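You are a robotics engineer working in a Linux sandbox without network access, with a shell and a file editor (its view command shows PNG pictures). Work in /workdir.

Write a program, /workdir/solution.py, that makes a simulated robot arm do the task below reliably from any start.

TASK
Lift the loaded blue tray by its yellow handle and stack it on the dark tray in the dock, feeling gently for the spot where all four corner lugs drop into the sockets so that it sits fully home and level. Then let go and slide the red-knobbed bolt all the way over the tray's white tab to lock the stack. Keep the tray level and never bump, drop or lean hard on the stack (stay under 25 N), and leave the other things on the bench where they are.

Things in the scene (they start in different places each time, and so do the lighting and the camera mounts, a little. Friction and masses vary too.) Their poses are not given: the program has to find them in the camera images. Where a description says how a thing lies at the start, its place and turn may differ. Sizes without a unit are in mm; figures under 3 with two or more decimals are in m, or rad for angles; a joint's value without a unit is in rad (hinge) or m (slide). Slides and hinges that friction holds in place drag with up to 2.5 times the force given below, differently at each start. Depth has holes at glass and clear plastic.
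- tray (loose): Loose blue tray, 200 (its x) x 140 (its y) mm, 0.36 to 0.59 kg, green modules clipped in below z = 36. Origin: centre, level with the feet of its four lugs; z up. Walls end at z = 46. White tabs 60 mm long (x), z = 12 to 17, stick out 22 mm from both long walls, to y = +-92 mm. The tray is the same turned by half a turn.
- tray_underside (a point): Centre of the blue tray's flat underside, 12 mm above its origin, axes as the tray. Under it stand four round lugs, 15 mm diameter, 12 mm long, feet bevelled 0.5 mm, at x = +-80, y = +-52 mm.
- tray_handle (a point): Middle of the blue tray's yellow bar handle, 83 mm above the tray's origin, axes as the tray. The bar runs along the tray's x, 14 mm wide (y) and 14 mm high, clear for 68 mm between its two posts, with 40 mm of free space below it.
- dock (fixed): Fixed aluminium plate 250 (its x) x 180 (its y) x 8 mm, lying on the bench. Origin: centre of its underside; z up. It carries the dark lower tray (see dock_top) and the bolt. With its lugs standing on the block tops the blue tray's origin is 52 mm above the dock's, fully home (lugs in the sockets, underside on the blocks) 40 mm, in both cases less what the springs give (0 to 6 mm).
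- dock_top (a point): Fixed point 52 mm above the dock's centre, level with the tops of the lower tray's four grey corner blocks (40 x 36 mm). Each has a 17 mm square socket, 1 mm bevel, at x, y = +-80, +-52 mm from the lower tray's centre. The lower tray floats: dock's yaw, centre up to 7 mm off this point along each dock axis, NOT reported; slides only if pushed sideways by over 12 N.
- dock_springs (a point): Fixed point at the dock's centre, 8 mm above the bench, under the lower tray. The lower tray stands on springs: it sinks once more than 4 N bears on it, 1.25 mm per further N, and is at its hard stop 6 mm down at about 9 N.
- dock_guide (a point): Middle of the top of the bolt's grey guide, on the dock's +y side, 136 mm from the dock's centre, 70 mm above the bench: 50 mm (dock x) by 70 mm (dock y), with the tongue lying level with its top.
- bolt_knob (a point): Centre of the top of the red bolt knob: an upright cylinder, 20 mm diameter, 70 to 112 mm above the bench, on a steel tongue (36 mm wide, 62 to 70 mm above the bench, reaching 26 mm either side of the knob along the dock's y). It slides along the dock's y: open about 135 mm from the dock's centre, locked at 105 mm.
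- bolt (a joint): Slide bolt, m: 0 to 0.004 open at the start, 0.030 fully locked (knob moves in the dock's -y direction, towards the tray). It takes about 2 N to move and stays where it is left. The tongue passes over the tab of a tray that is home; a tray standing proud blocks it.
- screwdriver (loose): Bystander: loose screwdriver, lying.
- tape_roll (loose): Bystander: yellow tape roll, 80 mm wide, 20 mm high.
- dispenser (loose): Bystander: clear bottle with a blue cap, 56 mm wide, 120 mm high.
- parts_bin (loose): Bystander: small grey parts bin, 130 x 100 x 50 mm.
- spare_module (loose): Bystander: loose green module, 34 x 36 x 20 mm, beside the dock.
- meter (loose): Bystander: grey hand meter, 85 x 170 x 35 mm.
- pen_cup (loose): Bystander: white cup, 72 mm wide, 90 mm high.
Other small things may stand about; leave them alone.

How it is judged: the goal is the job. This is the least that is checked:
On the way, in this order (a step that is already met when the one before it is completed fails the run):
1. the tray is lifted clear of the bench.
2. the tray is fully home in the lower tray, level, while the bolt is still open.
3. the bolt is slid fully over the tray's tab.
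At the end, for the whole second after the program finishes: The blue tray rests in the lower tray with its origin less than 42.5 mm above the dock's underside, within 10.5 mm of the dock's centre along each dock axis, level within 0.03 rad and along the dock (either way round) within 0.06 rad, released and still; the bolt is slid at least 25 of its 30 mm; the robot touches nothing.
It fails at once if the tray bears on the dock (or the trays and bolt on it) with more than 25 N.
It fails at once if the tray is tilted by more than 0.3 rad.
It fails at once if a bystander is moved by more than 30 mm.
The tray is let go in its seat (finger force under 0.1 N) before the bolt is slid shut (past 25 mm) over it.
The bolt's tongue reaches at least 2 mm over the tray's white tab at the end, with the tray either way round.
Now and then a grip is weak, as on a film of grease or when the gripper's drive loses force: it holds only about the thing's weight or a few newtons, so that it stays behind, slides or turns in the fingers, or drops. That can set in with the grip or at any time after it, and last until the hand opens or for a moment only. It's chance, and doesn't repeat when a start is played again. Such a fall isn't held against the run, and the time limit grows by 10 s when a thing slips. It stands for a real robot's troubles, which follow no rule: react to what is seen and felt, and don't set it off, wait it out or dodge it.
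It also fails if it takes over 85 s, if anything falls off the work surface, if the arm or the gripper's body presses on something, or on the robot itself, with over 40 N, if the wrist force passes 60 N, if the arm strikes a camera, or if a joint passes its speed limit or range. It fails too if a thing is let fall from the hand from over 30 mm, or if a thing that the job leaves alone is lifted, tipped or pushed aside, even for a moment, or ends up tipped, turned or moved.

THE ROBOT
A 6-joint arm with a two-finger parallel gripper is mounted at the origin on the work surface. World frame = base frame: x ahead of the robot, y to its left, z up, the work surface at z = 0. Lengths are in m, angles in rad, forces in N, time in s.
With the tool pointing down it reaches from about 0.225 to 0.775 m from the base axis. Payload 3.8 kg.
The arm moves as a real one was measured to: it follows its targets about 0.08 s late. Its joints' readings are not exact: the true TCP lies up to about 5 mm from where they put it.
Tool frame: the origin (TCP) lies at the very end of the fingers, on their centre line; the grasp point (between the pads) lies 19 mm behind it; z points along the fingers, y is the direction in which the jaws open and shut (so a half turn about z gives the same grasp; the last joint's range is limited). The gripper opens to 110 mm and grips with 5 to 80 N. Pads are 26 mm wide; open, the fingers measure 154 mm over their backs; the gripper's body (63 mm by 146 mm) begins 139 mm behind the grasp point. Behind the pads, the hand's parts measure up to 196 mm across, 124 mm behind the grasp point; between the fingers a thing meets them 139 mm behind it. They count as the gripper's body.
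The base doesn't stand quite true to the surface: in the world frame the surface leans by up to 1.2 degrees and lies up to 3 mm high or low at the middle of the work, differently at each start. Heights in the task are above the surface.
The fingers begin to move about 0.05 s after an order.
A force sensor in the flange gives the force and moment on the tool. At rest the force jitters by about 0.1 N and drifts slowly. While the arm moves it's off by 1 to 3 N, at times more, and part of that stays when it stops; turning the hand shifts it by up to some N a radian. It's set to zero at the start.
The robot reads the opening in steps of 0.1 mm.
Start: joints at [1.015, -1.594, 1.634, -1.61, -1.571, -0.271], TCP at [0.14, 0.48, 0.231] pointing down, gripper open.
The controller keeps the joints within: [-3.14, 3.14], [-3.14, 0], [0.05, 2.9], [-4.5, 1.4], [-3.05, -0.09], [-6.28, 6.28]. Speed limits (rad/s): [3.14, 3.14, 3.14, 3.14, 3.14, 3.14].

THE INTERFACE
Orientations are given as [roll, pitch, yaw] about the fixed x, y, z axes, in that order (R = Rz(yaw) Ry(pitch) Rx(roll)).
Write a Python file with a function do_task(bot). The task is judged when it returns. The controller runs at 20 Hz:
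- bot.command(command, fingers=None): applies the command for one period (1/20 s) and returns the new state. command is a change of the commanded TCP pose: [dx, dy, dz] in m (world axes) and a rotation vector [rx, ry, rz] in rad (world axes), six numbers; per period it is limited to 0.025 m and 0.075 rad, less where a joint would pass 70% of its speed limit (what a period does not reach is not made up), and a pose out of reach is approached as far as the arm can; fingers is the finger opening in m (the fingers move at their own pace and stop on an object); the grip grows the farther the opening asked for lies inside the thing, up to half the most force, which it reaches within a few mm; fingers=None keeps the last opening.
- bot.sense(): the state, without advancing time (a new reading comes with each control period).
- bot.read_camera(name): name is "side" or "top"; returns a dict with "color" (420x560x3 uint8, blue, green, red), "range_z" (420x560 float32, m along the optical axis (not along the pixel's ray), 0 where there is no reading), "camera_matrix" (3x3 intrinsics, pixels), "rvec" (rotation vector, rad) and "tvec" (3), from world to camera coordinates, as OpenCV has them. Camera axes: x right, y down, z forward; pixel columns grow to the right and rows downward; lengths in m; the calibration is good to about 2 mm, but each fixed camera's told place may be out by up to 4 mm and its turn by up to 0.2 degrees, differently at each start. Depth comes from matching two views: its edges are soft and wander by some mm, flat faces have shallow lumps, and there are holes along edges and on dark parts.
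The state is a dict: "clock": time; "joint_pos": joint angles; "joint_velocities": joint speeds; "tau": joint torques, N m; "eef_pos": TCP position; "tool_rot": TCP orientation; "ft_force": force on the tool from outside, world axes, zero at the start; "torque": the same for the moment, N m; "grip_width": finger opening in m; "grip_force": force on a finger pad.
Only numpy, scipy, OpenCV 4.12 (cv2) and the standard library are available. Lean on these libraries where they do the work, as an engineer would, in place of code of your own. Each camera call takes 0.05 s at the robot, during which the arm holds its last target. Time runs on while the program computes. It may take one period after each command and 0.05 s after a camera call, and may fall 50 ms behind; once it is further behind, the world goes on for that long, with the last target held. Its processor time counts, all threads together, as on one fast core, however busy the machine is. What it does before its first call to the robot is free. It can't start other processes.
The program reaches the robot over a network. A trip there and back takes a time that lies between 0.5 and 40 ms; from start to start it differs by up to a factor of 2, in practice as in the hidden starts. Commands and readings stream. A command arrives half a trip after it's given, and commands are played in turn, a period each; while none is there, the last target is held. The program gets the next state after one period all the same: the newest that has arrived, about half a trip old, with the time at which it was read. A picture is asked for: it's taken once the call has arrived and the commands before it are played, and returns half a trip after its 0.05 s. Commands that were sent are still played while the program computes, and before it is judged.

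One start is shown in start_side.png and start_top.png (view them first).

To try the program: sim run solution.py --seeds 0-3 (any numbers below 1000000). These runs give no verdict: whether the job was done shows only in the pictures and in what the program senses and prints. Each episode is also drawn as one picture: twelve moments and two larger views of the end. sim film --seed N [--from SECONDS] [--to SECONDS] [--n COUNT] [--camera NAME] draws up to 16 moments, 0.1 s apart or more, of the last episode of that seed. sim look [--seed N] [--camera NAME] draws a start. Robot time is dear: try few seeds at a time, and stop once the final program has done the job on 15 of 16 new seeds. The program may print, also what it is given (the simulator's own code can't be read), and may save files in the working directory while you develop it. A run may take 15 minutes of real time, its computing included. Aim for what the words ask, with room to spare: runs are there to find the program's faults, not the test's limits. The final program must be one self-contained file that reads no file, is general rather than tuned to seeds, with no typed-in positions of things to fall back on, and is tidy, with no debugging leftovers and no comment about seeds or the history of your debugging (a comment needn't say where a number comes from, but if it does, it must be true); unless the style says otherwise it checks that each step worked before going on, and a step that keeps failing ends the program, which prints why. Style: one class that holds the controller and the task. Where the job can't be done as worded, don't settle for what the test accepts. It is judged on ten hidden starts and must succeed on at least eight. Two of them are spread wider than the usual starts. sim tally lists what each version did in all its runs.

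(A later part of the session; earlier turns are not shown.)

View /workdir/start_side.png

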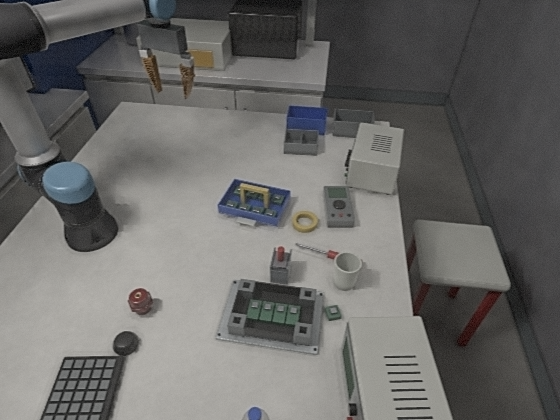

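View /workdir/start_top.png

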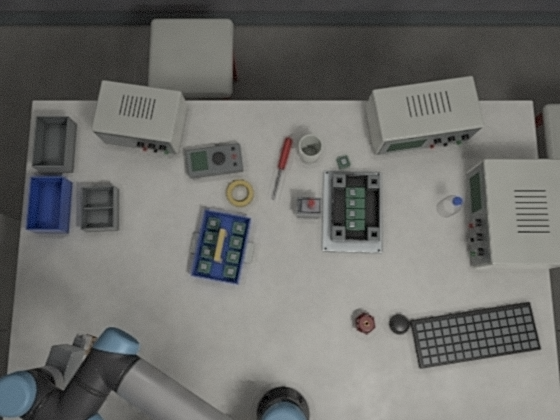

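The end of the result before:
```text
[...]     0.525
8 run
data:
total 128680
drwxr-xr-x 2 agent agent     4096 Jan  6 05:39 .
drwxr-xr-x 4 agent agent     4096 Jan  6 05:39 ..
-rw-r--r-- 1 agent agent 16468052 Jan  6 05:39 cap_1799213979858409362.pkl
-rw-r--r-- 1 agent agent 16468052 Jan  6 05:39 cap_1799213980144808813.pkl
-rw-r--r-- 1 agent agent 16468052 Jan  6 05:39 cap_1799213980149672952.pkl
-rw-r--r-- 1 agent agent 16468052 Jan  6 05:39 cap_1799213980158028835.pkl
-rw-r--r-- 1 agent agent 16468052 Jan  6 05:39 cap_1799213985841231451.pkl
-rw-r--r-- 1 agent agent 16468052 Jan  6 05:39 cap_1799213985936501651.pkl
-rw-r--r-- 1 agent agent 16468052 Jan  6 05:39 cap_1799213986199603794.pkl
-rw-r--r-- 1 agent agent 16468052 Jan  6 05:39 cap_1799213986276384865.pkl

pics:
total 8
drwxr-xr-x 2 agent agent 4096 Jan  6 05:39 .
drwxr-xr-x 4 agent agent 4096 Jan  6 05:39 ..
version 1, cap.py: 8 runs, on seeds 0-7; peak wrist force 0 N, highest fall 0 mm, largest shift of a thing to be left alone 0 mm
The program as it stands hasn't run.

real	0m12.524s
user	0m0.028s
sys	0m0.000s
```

```bash
cd /workdir; cat > v1.py <<'E'
import numpy as np,cv2,pickle,glob
D=[pickle.load(open(f,'rb')) for f in sorted(glob.glob('data/cap*'))]
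for c in('top','side'):
    ims=[d[c][0]['color'] for d in D]
    cv2.imwrite(f'pics/all_{c}.png',np.vstack([np.hstack(ims[i:i+3]+[ims[0]*0]*(3-len(ims[i:i+3]))) for i in (0,3,6)]))
    for d in D[:3]:
        f=d[c][0];R=cv2.Rodrigues(np.array(f['rvec']))[0];print(c,f['camera_matrix'].ravel(),-R.T@np.ravel(f['tvec']),R[2])
    z=np.array([f['range_z'] for f in D[0][c]]);ok=(z>0).all(0);print(np.median(z.std(0)[ok]),ok.mean(), np.array([f['color'] for f in D[0][c]]).astype(float).std(0).mean())
def cloud(f,z):
    K=f['camera_matrix'];R=cv2.Rodrigues(np.array(f['rvec']))[0]
    v,u=np.indices(z.shape);P=np.dstack([(u-K[0,2])/K[0,0]*z,(v-K[1,2])/K[1,1]*z,z]);return (P-np.ravel(f['tvec']))@R
rows=[]
for c,sl in(('top',np.s_[130:310,160:420]),('side',np.s_[170:350,150:410])):
    f=D[0][c][0];z=f['range_z'];P=cloud(f,z)
    h=cv2.applyColorMap(np.clip((P[...,2]+.015)/.13*255,0,255).astype('u1'),cv2.COLORMAP_TURBO);h[z==0]=0
    col=np.mean([f['color'] for f in D[0][c]],0).astype('u1')
    rows.append(np.hstack([cv2.resize(x[sl],None,fx=3.5,fy=3.5,interpolation=cv2.INTER_NEAREST) for x in(col,h)]))
cv2.imwrite('pics/z.png',np.vstack(rows))
E
python3 v1.py
```

View /workdir/pics/all_top.png

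View /workdir/pics/all_side.png

View /workdir/pics/z.png

```text
top [524.91552544   0.         276.93186269   0.         524.91552544
 211.36294754   0.           0.           1.        ] [ 0.28208642 -0.00292084  1.57734894] [ 0.18883985  0.0363241  -0.98133586]
top [524.91552544   0.         276.93186269   0.         524.91552544
 211.36294754   0.           0.           1.        ] [0.29031437 0.0089601  1.59944145] [ 0.18523076  0.01165071 -0.98262598]
top [524.91552544   0.         276.93186269   0.         524.91552544
 211.36294754   0.           0.           1.        ] [0.28536861 0.00478887 1.60370889] [ 0.17423208  0.01252492 -0.98462496]
0.003761819 0.9028358843537415 2.0922902001286268
side [398.93477219   0.         282.04879185   0.         398.93477219
 219.54075309   0.           0.           1.        ] [ 0.65098622 -0.78550513  0.9073666 ] [-0.06485571  0.7202797  -0.69064527]
side [398.93477219   0.         282.04879185   0.         398.93477219
 219.54075309   0.           0.           1.        ] [ 0.65365351 -0.79032633  0.90916189] [-0.06528101  0.70559115 -0.70560578]
side [398.93477219   0.         282.04879185   0.         398.93477219
 219.54075309   0.           0.           1.        ] [ 0.65206047 -0.77738786  0.90368178] [-0.07204539  0.7077872  -0.7027423 ]
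0.0031843886 0.8893112244897959 2.2489115955861263
```

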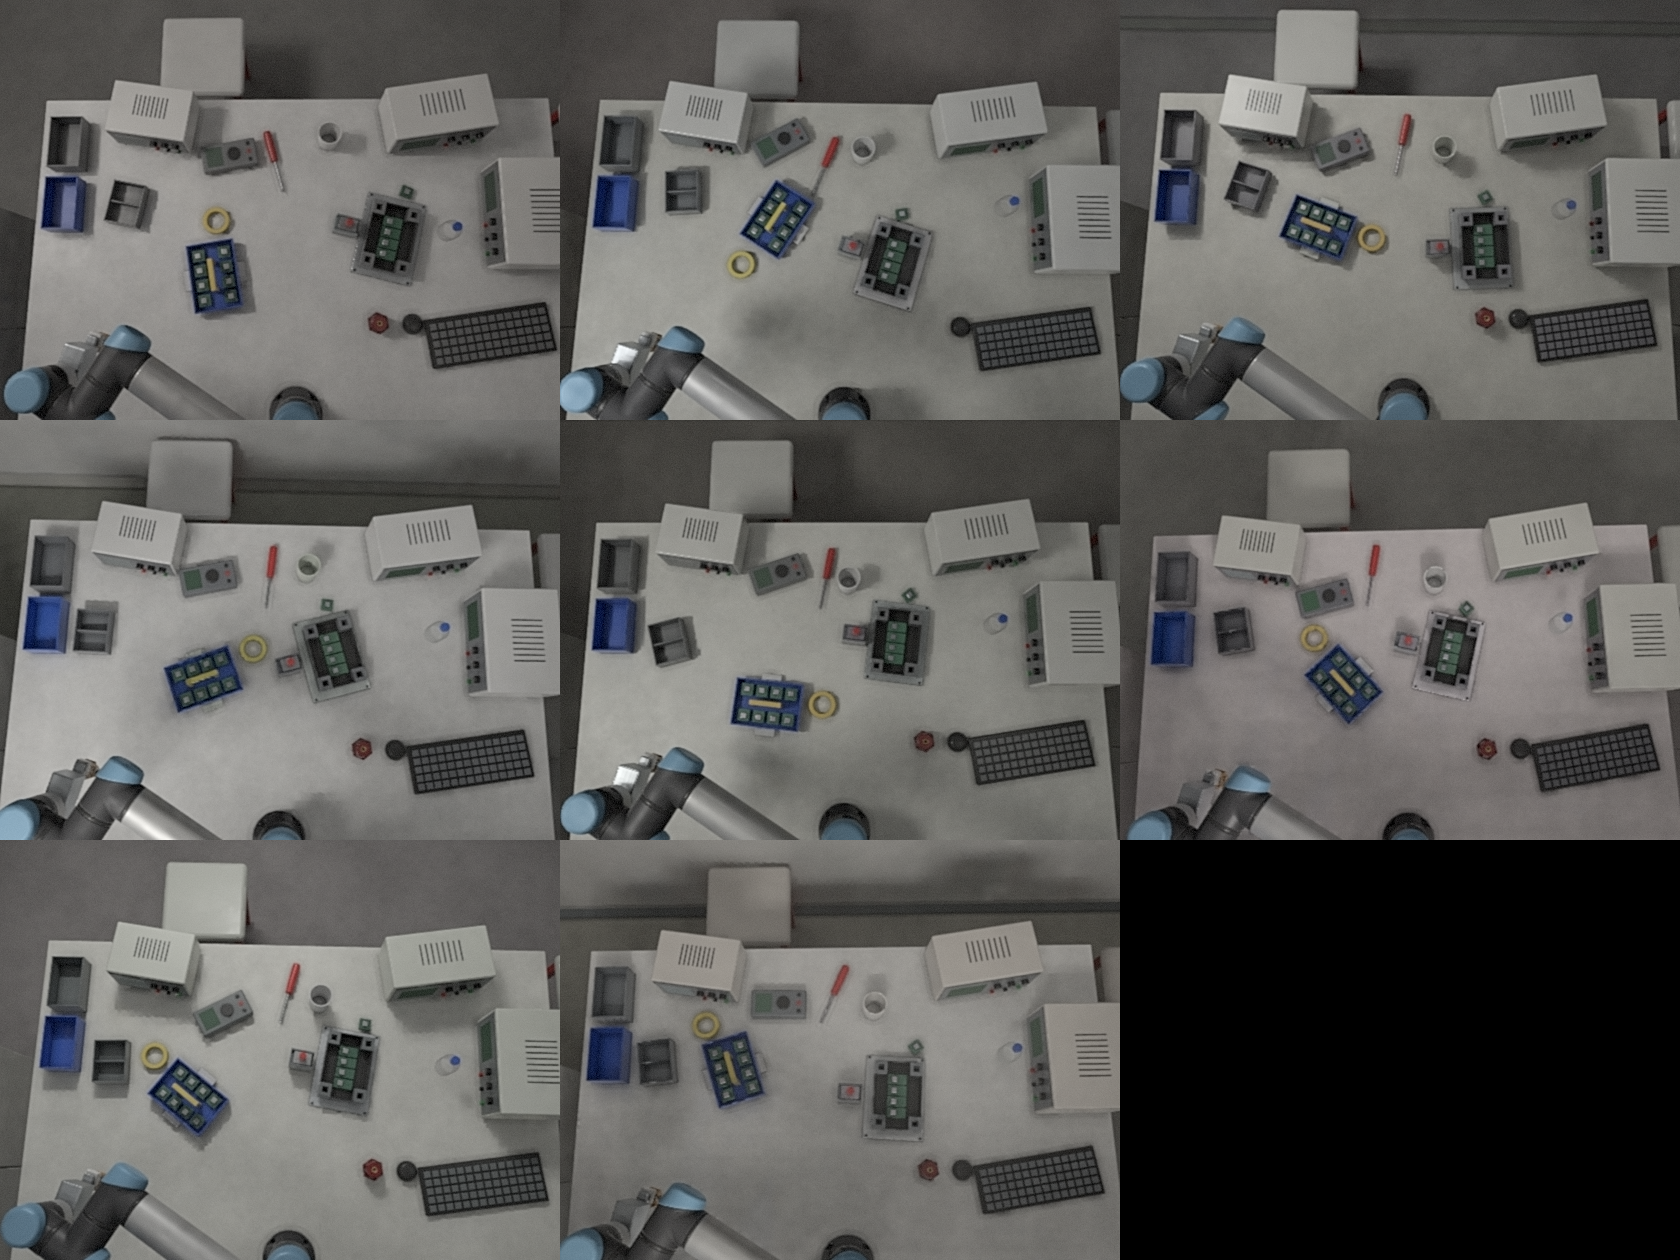

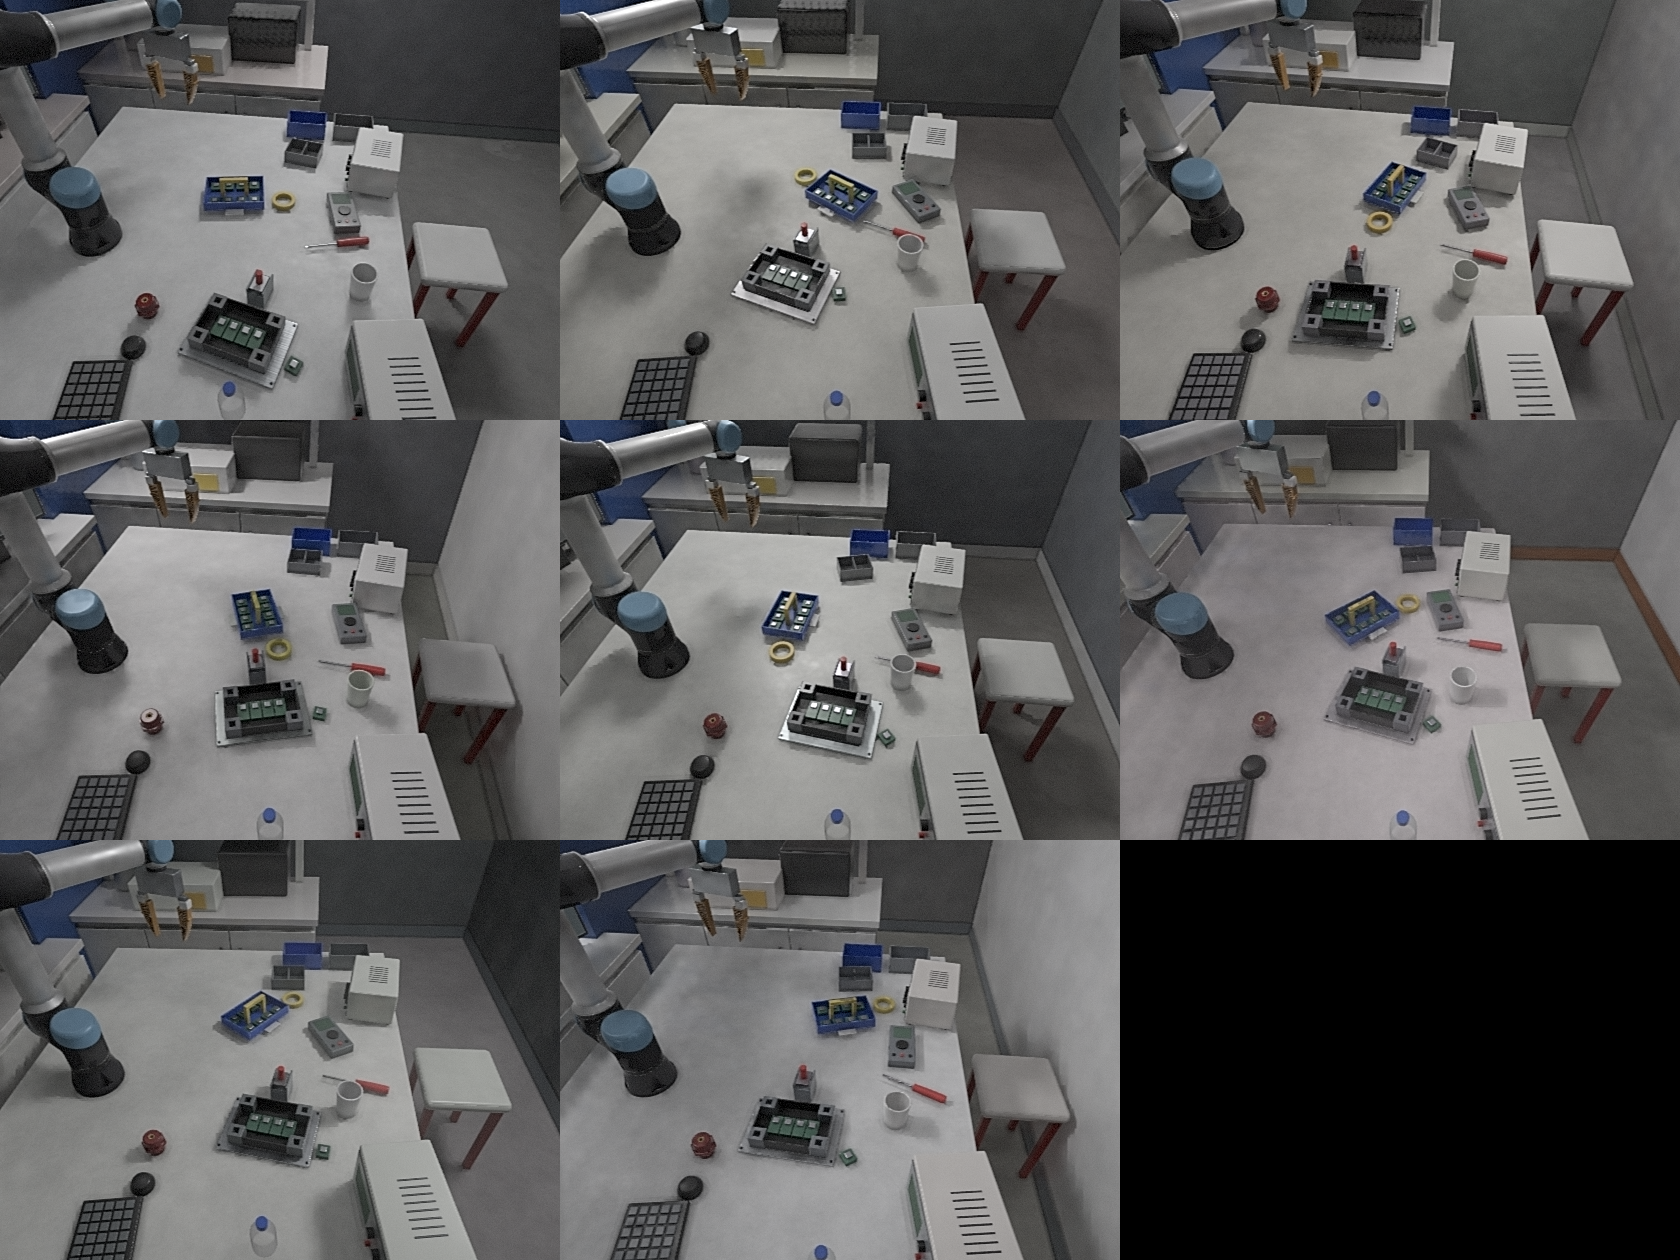

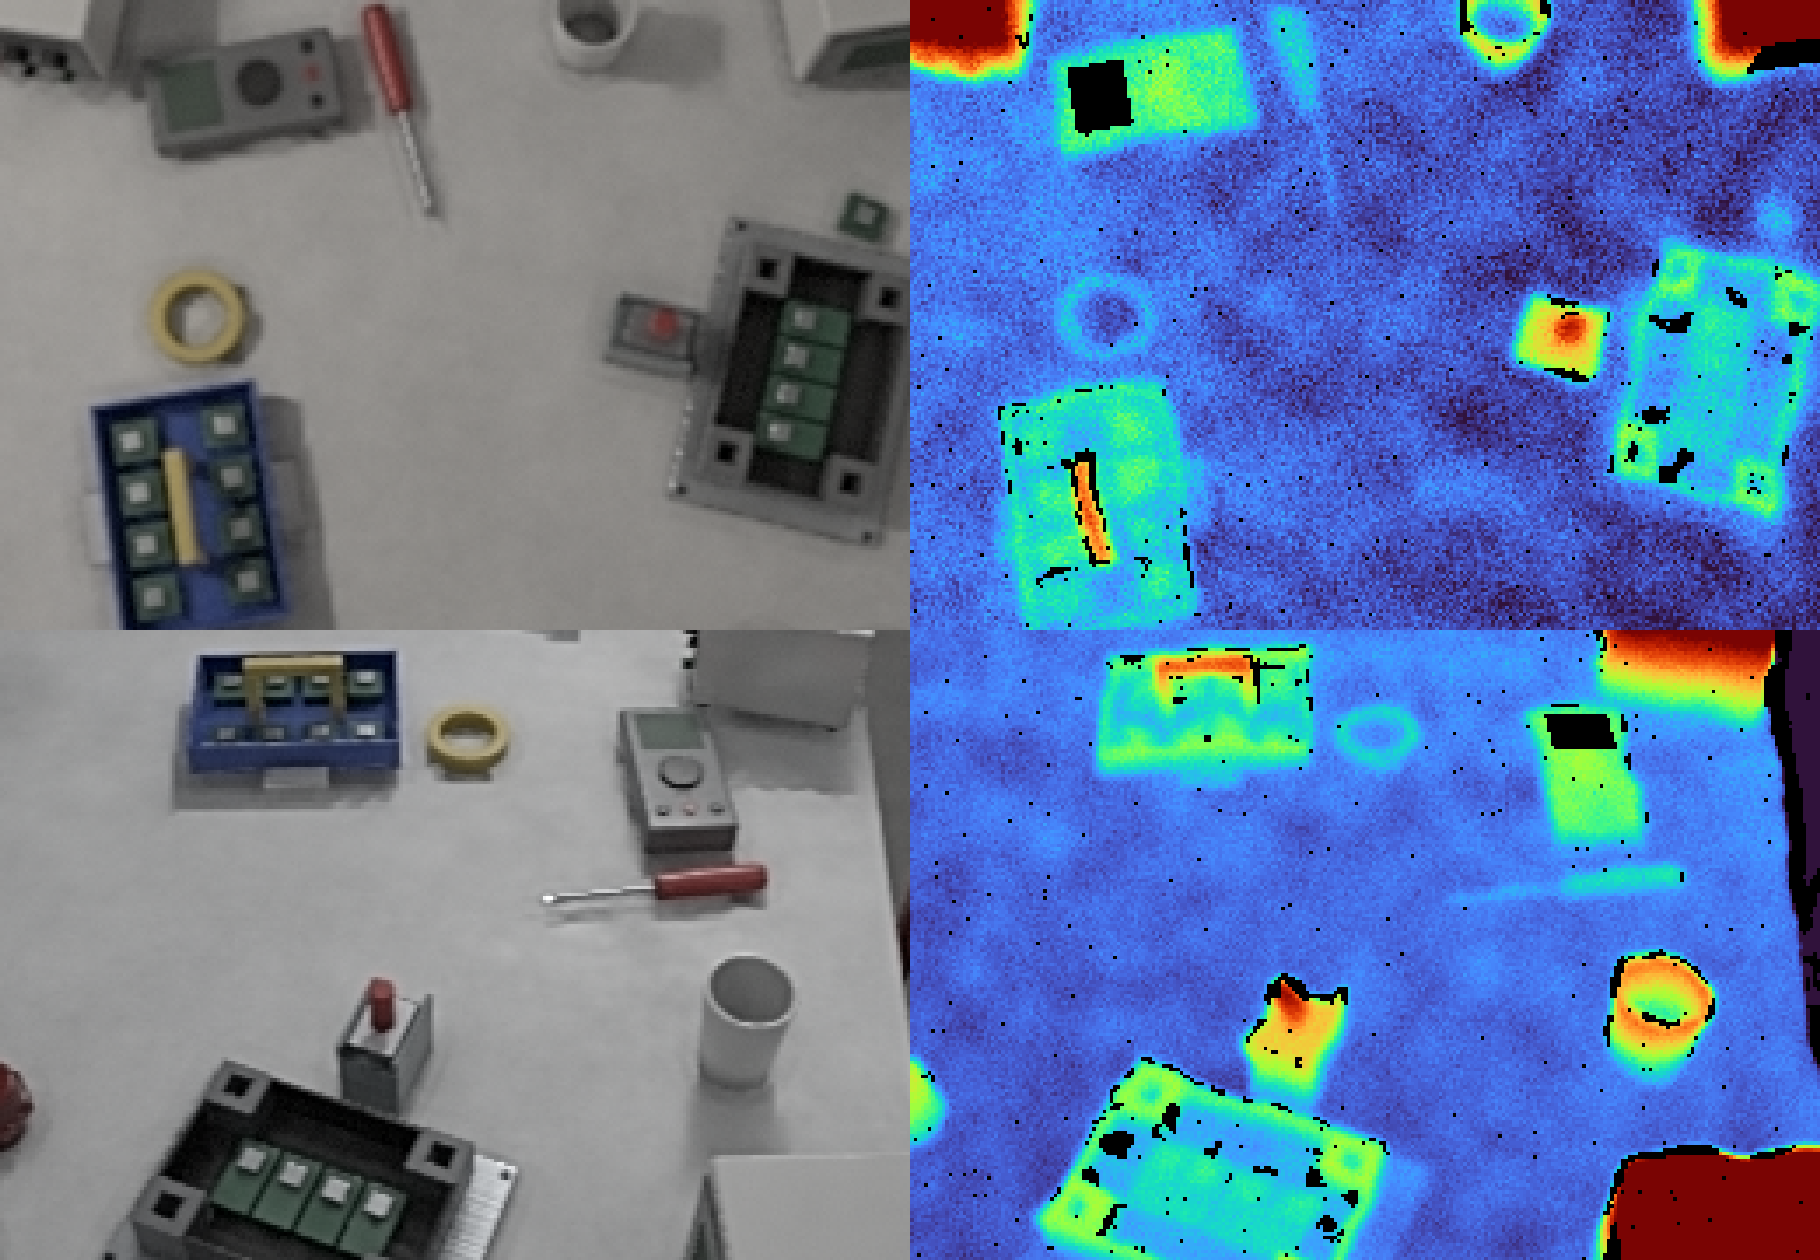

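```bash
cd /workdir; cat > v2.py <<'E'
import numpy as np,cv2,pickle,glob
D=[pickle.load(open(f,'rb')) for f in sorted(glob.glob('data/cap*'))]
def cloud(f,z):
    K=f['camera_matrix'];R=cv2.Rodrigues(np.array(f['rvec']))[0]
    v,u=np.indices(z.shape);P=np.dstack([(u-K[0,2])/K[0,0]*z,(v-K[1,2])/K[1,1]*z,z]);return (P-np.ravel(f['tvec']))@R
res=[]
for d in D:
  for c in('top','side'):
    z=np.array([f['range_z'] for f in d[c]]);z=z.sum(0)/np.maximum((z>0).sum(0),1)
    P=cloud(d[c][0],z);m=(z>0)&(abs(P[...,2])<.025)&(P[...,0]>.15)&(P[...,0]<.85)&(abs(P[...,1])<.55)
    Q=P[m];A=np.c_[Q[:,0]-.5,Q[:,1],np.ones(len(Q))];w=np.ones(len(Q),bool)
    for t in(.012,.008,.006,.006,.006):
        k=np.linalg.lstsq(A[w],Q[w,2],rcond=None)[0];w=abs(A@k-Q[:,2])<t
    print(c,(k*1000).round(1),(A@k-Q[:,2])[w].std().round(4),end='   ')
    r=P[...,2]-((P[...,0]-.5)*k[0]+P[...,1]*k[1]+k[2])
    res.append(cv2.applyColorMap(np.clip((r+.01)/.02*255,0,255).astype('u1'),cv2.COLORMAP_TURBO))
  print()
cv2.imwrite('pics/res.png',np.vstack([np.hstack(res[0:6:2]),np.hstack(res[1:6:2])]))
def crop(i,c,u,v):
    col=np.mean([f['color'] for f in D[i][c]],0).astype('u1')
    return cv2.resize(col[v-50:v+50,u-60:u+60],None,fx=5,fy=5,interpolation=cv2.INTER_CUBIC)
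cv2.imwrite('pics/z.png',np.vstack([np.hstack([crop(1,'top',218,218),crop(1,'top',325,262),crop(4,'top',208,283)]),np.hstack([crop(1,'side',282,195),crop(1,'side',226,272),crop(7,'side',236,275)])]))
E
python3 v2.py
```

View /workdir/pics/z.png

View /workdir/pics/res.png

```text
top [ 3.4 15.  -2. ] 0.0026   side [ 5.9 14.5  1.5] 0.0019   
top [-2.4 10.6  1.7] 0.0026   side [-3.8 12.1  0.1] 0.0018   
top [17.3  4.1 -3.1] 0.0027   side [21.6  3.1 -2.1] 0.0019   
top [-17.6   2.7  -5.1] 0.0026   side [-17.8  -1.   -1.4] 0.0019   
top [-1.2 17.6 -3.5] 0.0026   side [-0.4 19.8  1.9] 0.0019   
top [-13.8  -3.6  -2.8] 0.0026   side [-12.6  -2.8   1.6] 0.0018   
top [12.9 15.3 -3.8] 0.0026   side [ 8.1 16.3 -0.2] 0.0018   
top [-13.4   1.8  -0.3] 0.0027   side [-12.4   2.6   1.4] 0.0018
```

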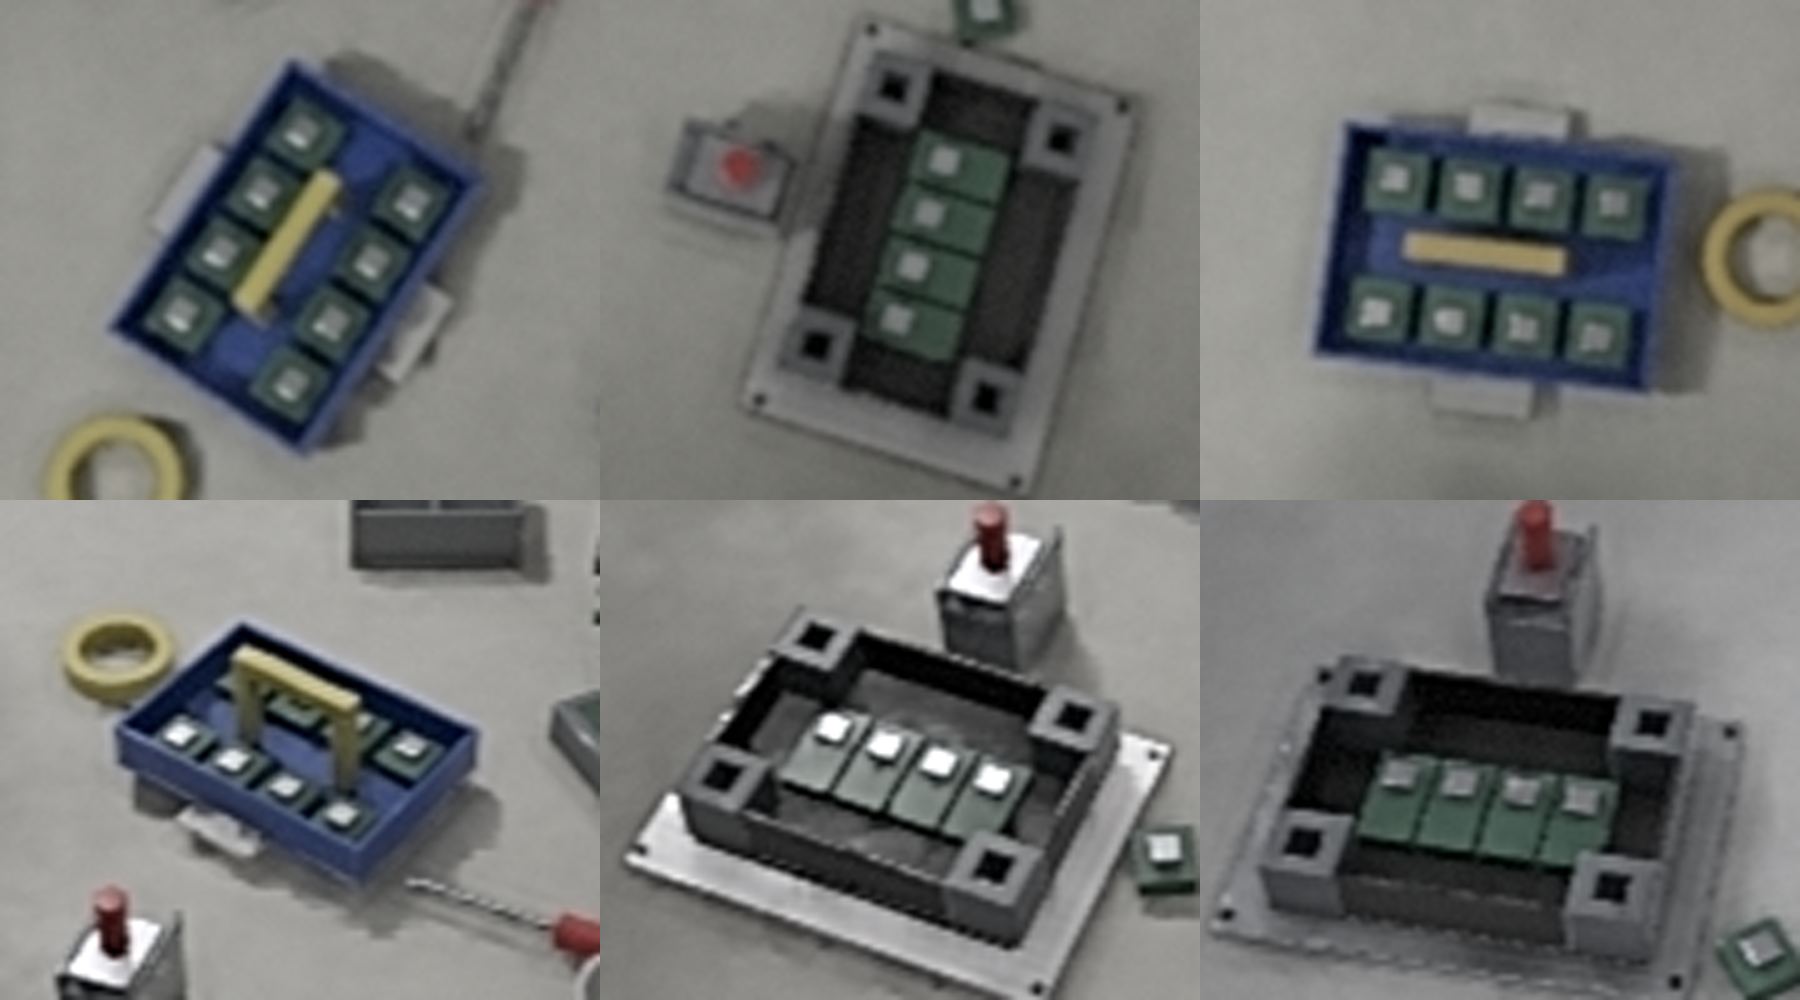

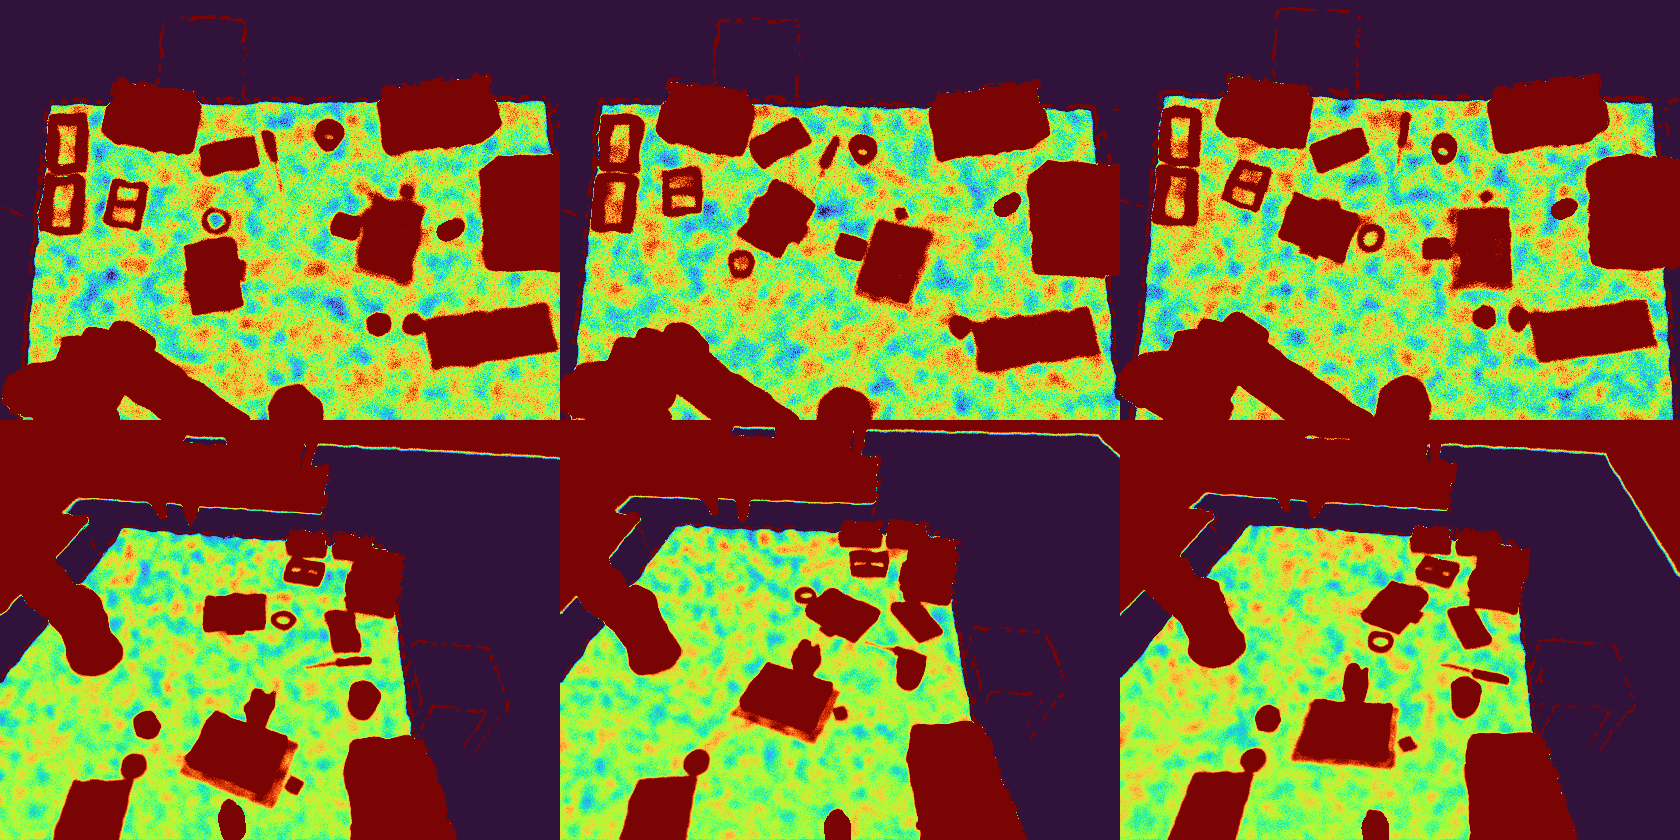

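```bash
cd /workdir; cat > part_vision.py <<'E'
"""Stack the blue tray on the dock's lower tray and lock it with the slide bolt.

Everything is worked out in the bench frame: the world frame tilted and lifted so that the
bench is z = 0. Poses are 4x4 matrices, lengths are in metres.
"""
import itertools

import cv2
import numpy as np
from scipy import ndimage, optimize
from scipy.spatial.transform import Rotation

# Geometry from the task description.
TRAY_BOX = ((-0.100, 0.100), (-0.070, 0.070), (0.012, 0.046))
HANDLE_Z = 0.083
HANDLE_WIDTH = 0.014
PAD_OFFSET = 0.019
SOCKETS = np.array([[x, y, 0.0] for x in (-0.080, 0.080) for y in (-0.052, 0.052)])
SOCKET_WIDTH = 0.018            # to the middle of the bevel
PROUD_Z = 0.052
HOME_Z = 0.040
KNOB_TOP = 0.112
KNOB_RADIUS = 0.010
KNOB_OPEN = 0.135
BOLT_TRAVEL = 0.030

CAMERAS = ("top", "side")
PERIOD = 0.05


def pose(xyz=(0, 0, 0), yaw=0.0, tilt=(0, 0)):
    """Pose at xyz, turned by yaw and then tilted about its own x and y."""
    matrix = np.eye(4)
    matrix[:3, :3] = Rotation.from_euler("xyz", [*tilt, yaw]).as_matrix()
    matrix[:3, 3] = xyz
    return matrix


def apply(matrix, points):
    return np.asarray(points) @ matrix[:3, :3].T + matrix[:3, 3]


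def yaw_of(matrix):
    return np.arctan2(matrix[1, 0], matrix[0, 0])


def half_turn(angle):
    """The angle modulo half a turn, in [-pi/2, pi/2)."""
    return (angle + np.pi / 2) % np.pi - np.pi / 2


def sample(image, pixels):
    """Bilinear samples of a one-channel image at (..., 2) pixel positions."""
    return ndimage.map_coordinates(image, [pixels[..., 1], pixels[..., 0]], order=1, mode="nearest")


class TrayStacker:
    def __init__(self, bot):
        self.bot = bot
        self.camera_bench = {name: np.eye(4) for name in CAMERAS}

    # ------------------------------------------------------------------ seeing

    def look(self, name, frames=3):
        """Average a few frames of one camera into a view placed in the bench frame."""
        shots = [self.bot.read_camera(name) for _ in range(frames)]
        depths = np.array([shot["range_z"] for shot in shots])
        depth = depths.sum(0) / np.maximum((depths > 0).sum(0), 1)
        told = pose(np.ravel(shots[0]["tvec"]))
        told[:3, :3] = Rotation.from_rotvec(np.ravel(shots[0]["rvec"])).as_matrix()
        blue, green, red = cv2.split(np.mean([s["color"] for s in shots], 0, dtype=np.float32))
        grey = (blue + green + red) / 3
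        return {"name": name, "told": told, "K": np.asarray(shots[0]["camera_matrix"]),
                "depth": np.where(depth > 0, depth, np.nan), "grey": grey,
                "blue": blue - np.maximum(red, green),
                "yellow": np.minimum(red, green) - blue,
                "red": red - np.maximum(green, blue)}

    def camera_pose(self, view):
        return np.linalg.inv(view["told"] @ self.camera_bench[view["name"]])

    def project(self, view, points):
        rays = apply(view["told"] @ self.camera_bench[view["name"]], points) @ view["K"].T
        return rays[..., :2] / rays[..., 2:]

    def rays(self, view, pixels):
        """Bench-frame directions through the pixels, per metre of depth."""
        pixels = np.concatenate([pixels, np.ones_like(pixels[..., :1])], -1)
        return pixels @ (self.camera_pose(view)[:3, :3] @ np.linalg.inv(view["K"])).T

    def cloud(self, view, mask):
        """Bench-frame points of the masked pixels that have a depth."""
        rows, cols = np.nonzero(mask & np.isfinite(view["depth"]))
        rays = self.rays(view, np.c_[cols, rows].astype(float))
        return self.camera_pose(view)[:3, 3] + rays * view["depth"][rows, cols, None]

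    def at_height(self, view, pixels, height):
        """Where the rays through the pixels meet a level plane."""
        eye, rays = self.camera_pose(view)[:3, 3], self.rays(view, pixels)
        return eye + rays * (height - eye[2]) / rays[..., 2:]

    @staticmethod
    def colour_mask(view, colour):
        return view[colour] > np.maximum(0.22 * view["grey"], 10)

    def blobs(self, view, colour, least):
        """Masks of the connected patches of a colour."""
        count, labels, stats, _ = cv2.connectedComponentsWithStats(
            self.colour_mask(view, colour).astype(np.uint8))
        return [labels == i for i in range(1, count) if stats[i, cv2.CC_STAT_AREA] >= least]

    def fit_bench(self, view):
        """Slopes along x and y, and height, of the bench in the world as one camera sees it."""
        sparse = np.zeros(view["grey"].shape, bool)
        sparse[::3, ::3] = True
        points = self.cloud(view, sparse)
        points = points[(np.abs(points[:, 2]) < 0.03) & (np.hypot(*points[:, :2].T) < 0.95)]
        design = np.c_[points[:, :2], np.ones(len(points))]
        inliers = np.ones(len(points), bool)
        for band in (0.012, 0.008, 0.006, 0.006, 0.006):
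            plane = np.linalg.lstsq(design[inliers], points[inliers, 2], rcond=None)[0]
            inliers = np.abs(design @ plane - points[:, 2]) < band
        return plane

    @staticmethod
    def plane_frame(plane):
        return pose((0, 0, plane[2]), tilt=(np.arctan(plane[1]), -np.arctan(plane[0])))

    def knob_candidates(self, view):
        """Places of the small red things that stand about as high as the knob."""
        found = []
        for mask in self.blobs(view, "red", 10):
            points = self.cloud(view, mask)
            if len(points) < 4 or not 0.075 < np.percentile(points[:, 2], 80) < 0.135:
                continue
            centre = self.at_height(view, np.argwhere(mask).mean(0)[::-1], KNOB_TOP - 0.018)
            if np.median(np.linalg.norm(points[:, :2] - centre[:2], axis=1)) < 0.025:
                found.append(centre)
        return found

    def socket_match(self, view, frames, blur=0.0012):
        """Correlation (per socket) of the image with dark squares in lighter blocks."""
        ticks = np.linspace(-0.014, 0.014, 15)
        patch = np.stack(np.meshgrid(ticks, ticks, [0.0]), -1).reshape(-1, 3)
        model = np.tanh((np.abs(patch[:, :2]).max(1) - SOCKET_WIDTH / 2) / blur / 2)
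        model = (model - model.mean()) / model.std()
        points = (SOCKETS[:, None] + patch).reshape(-1, 3)
        points = points @ frames[:, :3, :3].transpose(0, 2, 1) + frames[:, None, :3, 3]
        grey = sample(view["grey"], self.project(view, points)).reshape(len(frames), 4, -1)
        return (grey * model).mean(2) / np.sqrt(grey.var(2) + 4)

    def search_sockets(self, view, knob):
        """Coarse pose of the socket pattern around a knob, and its score."""
        step, half = 0.002, 135
        ticks = np.arange(-half, half + 1) * step
        grid = np.stack(np.meshgrid(ticks + knob[0], ticks + knob[1], [PROUD_Z]), -1)[:, :, 0]
        plan = sample(view["grey"], self.project(view, grid))
        template = np.ones((15, 15), np.float32)
        template[3:12, 3:12] = 0
        match = cv2.matchTemplate(np.pad(plan, 7, mode="edge"), template, cv2.TM_CCOEFF_NORMED)
        yaws = np.arange(-np.pi, np.pi, 0.015)
        shifts = np.array([[x, y - KNOB_OPEN] for x in np.arange(-0.014, 0.015, step)
                           for y in np.arange(-0.014, 0.019, step)])
        turn = np.exp(1j * yaws)[:, None]
        centres = turn * (shifts @ [1, 1j])
        spots = centres[..., None] + turn[..., None] * (SOCKETS[:, :2] @ [1, 1j])
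        scores = sample(match, np.stack([spots.real, spots.imag], -1) / step + half)
        scores = scores.mean(2) + scores.min(2)
        i, j = np.unravel_index(scores.argmax(), scores.shape)
        return scores[i, j] / 2, np.array([knob[0] + centres[i, j].real, knob[1] + centres[i, j].imag, yaws[i]])

    def refine_sockets(self, view, guess):
        def cost(p):
            return -self.socket_match(view, pose((*p[:2], PROUD_Z), p[2])[None]).mean()
        simplex = guess + np.vstack([np.zeros(3), np.diag([0.002, 0.002, 0.02])])
        fit = optimize.minimize(cost, guess, method="Nelder-Mead",
                                options={"initial_simplex": simplex, "xatol": 1e-4, "fatol": 1e-4})
        return -fit.fun, fit.x

    def tray_outline(self, view, tray):
        """Points on the box edges that outline the tray: in the tray's frame, as seen, and their image normals."""
        corners = np.array(list(itertools.product(*TRAY_BOX)))
        pixels = self.project(view, apply(tray, corners))
        hull = cv2.convexHull(pixels.astype(np.float32), returnPoints=False).ravel()
        points, normals = [], []
        for a, b in zip(hull, np.roll(hull, 1)):
            along = pixels[b] - pixels[a]
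            length = np.linalg.norm(along)
            normal = np.array([along[1], -along[0]]) / length
            normal *= np.sign(normal @ (pixels[a] - pixels.mean(0)))
            for share in np.arange(3, length - 3, 1.5) / length:
                points.append(corners[a] + share * (corners[b] - corners[a]))
                normals.append(normal)
        return np.array(points), np.array(normals)

    def tray_edges(self, view, tray, reach):
        """Look across the expected outline, up to `reach` pixels, for the step from blue to not blue."""
        points, normals = self.tray_outline(view, tray)
        expected = self.project(view, apply(tray, points))
        offsets = np.arange(-reach - 3, reach + 3.01, 0.25)
        profiles = sample(view["blue"], expected[:, None] + offsets[:, None] * normals[:, None])
        fall = -ndimage.gaussian_filter1d(profiles, 2.0, axis=1, order=1) * 4
        rows = np.arange(len(points))
        peak = fall[:, 12:-12].argmax(1) + 12
        before, at, after = (fall[rows, peak + k] for k in (-1, 0, 1))
        shift = offsets[peak] + 0.125 * (before - after) / np.minimum(before - 2 * at + after, -1e-6)
        inside, outside = profiles[rows, peak - 6], profiles[rows, peak + 10]
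        good = (at >= np.maximum(before, after)) & (inside > 8) & (outside < 0.4 * inside) & (at > 3)
        return points[good], (expected + shift[:, None] * normals)[good], normals[good], good.mean()

    def fit_tray(self, views, guess, height_sigma, tilt_sigma, reaches=(6, 3, 2)):
        """Fit the tray's outline; the sigmas say how far the guess's height and level are trusted.

        Returns the pose and the share of the outline that was matched in the best view.
        """
        start = np.r_[guess[:3, 3], yaw_of(guess), 0, 0, 0]
        p = start
        def placed(q):
            return pose(q[:3], q[3], q[4:6])
        def misses(q, view, points, seen, normals, _):
            return ((self.project(view, apply(placed(q), points)) - seen) * normals).sum(1) + q[6]
        for reach in reaches:
            edges = [(view, *self.tray_edges(view, placed(p), reach)) for view in views]
            sigmas = np.array([0.05, 0.05, height_sigma, 0.5, tilt_sigma, tilt_sigma, 0.5])
            def residuals(q):
                e = np.concatenate([misses(q, *edge) for edge in edges])
                return np.r_[e / (1 + (e / (0.25 * reach)) ** 2) ** 0.25, (q - start) / sigmas]
            p = optimize.least_squares(residuals, p, x_scale=[0.001] * 3 + [0.01] * 3 + [0.3], method="lm").x
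        self.dbg = (p, edges, [misses(p, *e) for e in edges])
        matched = max(edge[-1] * np.mean(np.abs(misses(p, *edge)) < 1) if edge[-1] else 0 for edge in edges)
        return placed(p), matched

    def tray_candidates(self, view):
        """Coarse tray poses: raised yellow bars with blue around them."""
        blue = self.cloud(view, self.colour_mask(view, "blue"))
        for mask in self.blobs(view, "yellow", 40):
            points = self.cloud(view, mask)
            if len(points) < 10:
                continue
            top = np.percentile(points[:, 2], 75)
            if not 0.06 < top < 0.20:
                continue
            bar = self.at_height(view, np.argwhere(mask)[:, ::-1].astype(float), top)[:, :2]
            centre = bar.mean(0)
            near = blue[np.linalg.norm(blue[:, :2] - centre, axis=1) < 0.13]
            if len(near) > 200:
                axis = np.linalg.svd(bar - centre, full_matrices=False)[2][0]
                yield pose((*centre, top - HANDLE_Z), np.arctan2(axis[1], axis[0]))
E
cat > t1.py <<'E'
import pickle,glob,time
from part_vision import *
np.set_printoptions(precision=1,suppress=True,linewidth=160)
class B:
    def __init__(s,d): s.d=d;s.i=0
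    def read_camera(s,n): s.i+=1;return s.d[n][s.i%5]
for f in sorted(glob.glob('data/cap*')):
    t0=time.process_time()
    T=TrayStacker(B(pickle.load(open(f,'rb'))));print()
    for c in CAMERAS:
        v=T.look(c);T.camera_bench[c]=T.plane_frame(T.fit_bench(v))
        if c=='top':
            K=T.knob_candidates(v);r=[T.search_sockets(v,k) for k in K];print('knobs',[(k*1e3,round(x[0],2)) for k,x in zip(K,r)]);g=max(r,key=lambda x:x[0])[1]
            C=list(T.tray_candidates(v));print('cands',[(x[:3,3]*1e3,round(yaw_of(x),3)) for x in C]);tg=C[0];tg[2,3]=0
        s,g=T.refine_sockets(v,g)
        tr,m=T.fit_tray([v],tg,1e-4,1e-3)
        print(c,round(s,2),g*1e3,'tray',round(m,2),T.dbg[0]*1e3,np.std(T.dbg[2][0]).round(2),'rel',(T.dbg[0][[0,1,3]]-g)*1e3, [k*1e3 for k in T.knob_candidates(v)])
    print(time.process_time()-t0)
E
OMP_NUM_THREADS=1 python3 t1.py
```

```text

knobs [(array([ 536.5, -153.3,   94. ]), np.float32(0.83))]
cands [(array([388.5, 244. ,  -2.8]), np.float64(-2.986))]
top 0.94 [ 500.6 -277.6 -246.1] tray 1.0 [  388.6   240.8     0.  -2972.7     0.     -0.    547.7] 0.23 rel [ -112.    518.4 -2726.6] [array([ 536.5, -153.3,   94. ])]
side 0.97 [ 504.8 -278.  -245.7] tray 0.72 [  392.8   239.7     0.  -2979.4     0.     -0.   -138.6] 0.46 rel [ -112.    517.7 -2733.7] [array([  77.8, 1092. ,   94. ]), array([ 538.6, -154. ,   94. ])]
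0.27001051699999995

knobs [(array([475.5, -18.3,  94. ]), np.float32(0.83))]
cands [(array([562.2, 211.9,  -6.8]), np.float64(2.592))]
top 0.94 [ 438.3 -137.7 -291.7] tray 1.0 [ 560.5  209.2    0.  2586.7   -0.    -0.   229.7] 0.2 rel [ 122.2  346.9 2878.4] [array([475.5, -18.3,  94. ])]
side 0.98 [ 438.1 -138.3 -289.2] tray 0.93 [ 557.4  211.5    0.  2579.1    0.    -0.    39.2] 0.49 rel [ 119.3  349.8 2868.3] [array([473.5, -19.5,  94. ])]
0.23416270500000003

knobs [(array([ 455. , -100.2,   94. ]), np.float32(0.83))]
cands [(array([518.2, 267.1,  -6.3]), np.float64(1.223))]
top 0.94 [ 464.8 -237.8   48.3] tray 1.0 [ 514.6  263.6   -0.  1225.8    0.1    0.   364. ] 0.37 rel [  49.8  501.4 1177.5] [array([ 455. , -100.2,   94. ])]
side 0.95 [ 470.3 -237.3   47.7] tray 0.81 [ 518.7  263.2   -0.  1231.5   -0.    -0.  -313.2] 0.36 rel [  48.4  500.6 1183.8] [array([  75. , 1089.7,   94. ]), array([ 460. , -101.7,   94. ])]
0.2382749810000001

knobs [(array([493.5, -20.5,  94. ]), np.float32(0.81))]
cands [(array([448.2, 236.2,  -4. ]), np.float64(-1.192))]
top 0.94 [ 529.2 -152.9  272.1] tray 1.0 [  446.7   234.1     0.  -1209.7     0.     -0.    209.8] 0.24 rel [  -82.5   387.  -1481.7] [array([493.5, -20.5,  94. ])]
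side 0.95 [ 529.4 -158.8  269.6] tray 0.92 [  446.1   229.8    -0.  -1205.5    -0.     -0.1    58.9] 0.32 rel [  -83.3   388.7 -1475.1] [array([493.1, -27. ,  94. ])]
0.15249200900000015

knobs [(array([572.5, -37. ,  94. ]), np.float32(0.82))]
cands [(array([364.3, 227.2,  -7.1]), np.float64(1.501))]
top 0.94 [ 547.6 -158.8 -130. ] tray 1.0 [ 362.3  229.3   -0.  1453.8   -0.    -0.   283.8] 0.25 rel [-185.3  388.2 1583.8] [array([572.5, -37. ,  94. ])]
side 0.97 [ 547.2 -160.2 -127.1] tray 0.84 [ 358.6  228.3   -0.  1463.2    0.     0.  -242.8] 0.24 rel [-188.5  388.5 1590.3] [array([569.6, -38. ,  94. ])]
0.1675489590000001

knobs [(array([566.8, -13.5,  94. ]), np.float32(0.81))]
cands [(array([449.4, 182.6,  -6. ]), np.float64(-2.409))]
top 0.94 [ 536.6 -141.5 -255.7] tray 0.99 [  450.2   182.9     0.  -2414.2    -0.      0.    850.8] 0.37 rel [  -86.4   324.4 -2158.5] [array([566.8, -13.5,  94. ])]
side 0.96 [ 541.6 -142.7 -251.3] tray 0.9 [  452.1   185.      0.  -2406.5    -0.      0.    447.5] 0.57 rel [  -89.5   327.7 -2155.1] [array([  66.4, 1116.1,   94. ]), array([568.1, -16.5,  94. ])]
0.17580096599999995

knobs [(array([573. , -27.9,  94. ]), np.float32(0.83))]
cands [(array([454.2, 311.9,  -5.1]), np.float64(-2.217))]
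top 0.95 [ 553.6 -160.5 -164.4] tray 0.99 [  453.2   310.3    -0.  -2224.     -0.     -0.    507. ] 0.42 rel [ -100.4   470.8 -2059.6] [array([573. , -27.9,  94. ])]
side 0.95 [ 550.1 -157.6 -163.2] tray 0.94 [  447.3   314.      0.  -2208.2     0.      0.1   -51.6] 0.42 rel [ -102.9   471.6 -2044.9] [array([567.1, -27.6,  94. ])]
0.161222494

knobs [(array([476.9, -16.4,  94. ]), np.float32(0.82))]
cands [(array([553.4, 333. ,  -4.8]), np.float64(-2.839))]
top 0.94 [ 468.5 -156.7  -72.4] tray 0.92 [  554.5   330.4     0.  -2842.2     0.     -0.    320.1] 0.33 rel [   86.    487.1 -2769.8] [array([476.9, -16.4,  94. ])]
side 0.95 [ 467.7 -149.8  -75.9] tray 0.69 [  553.8   339.8     0.  -2844.      0.     -0.    -22.7] 0.63 rel [   86.1   489.6 -2768.1] [array([476.4, -12.3,  94. ])]
0.15022603
```

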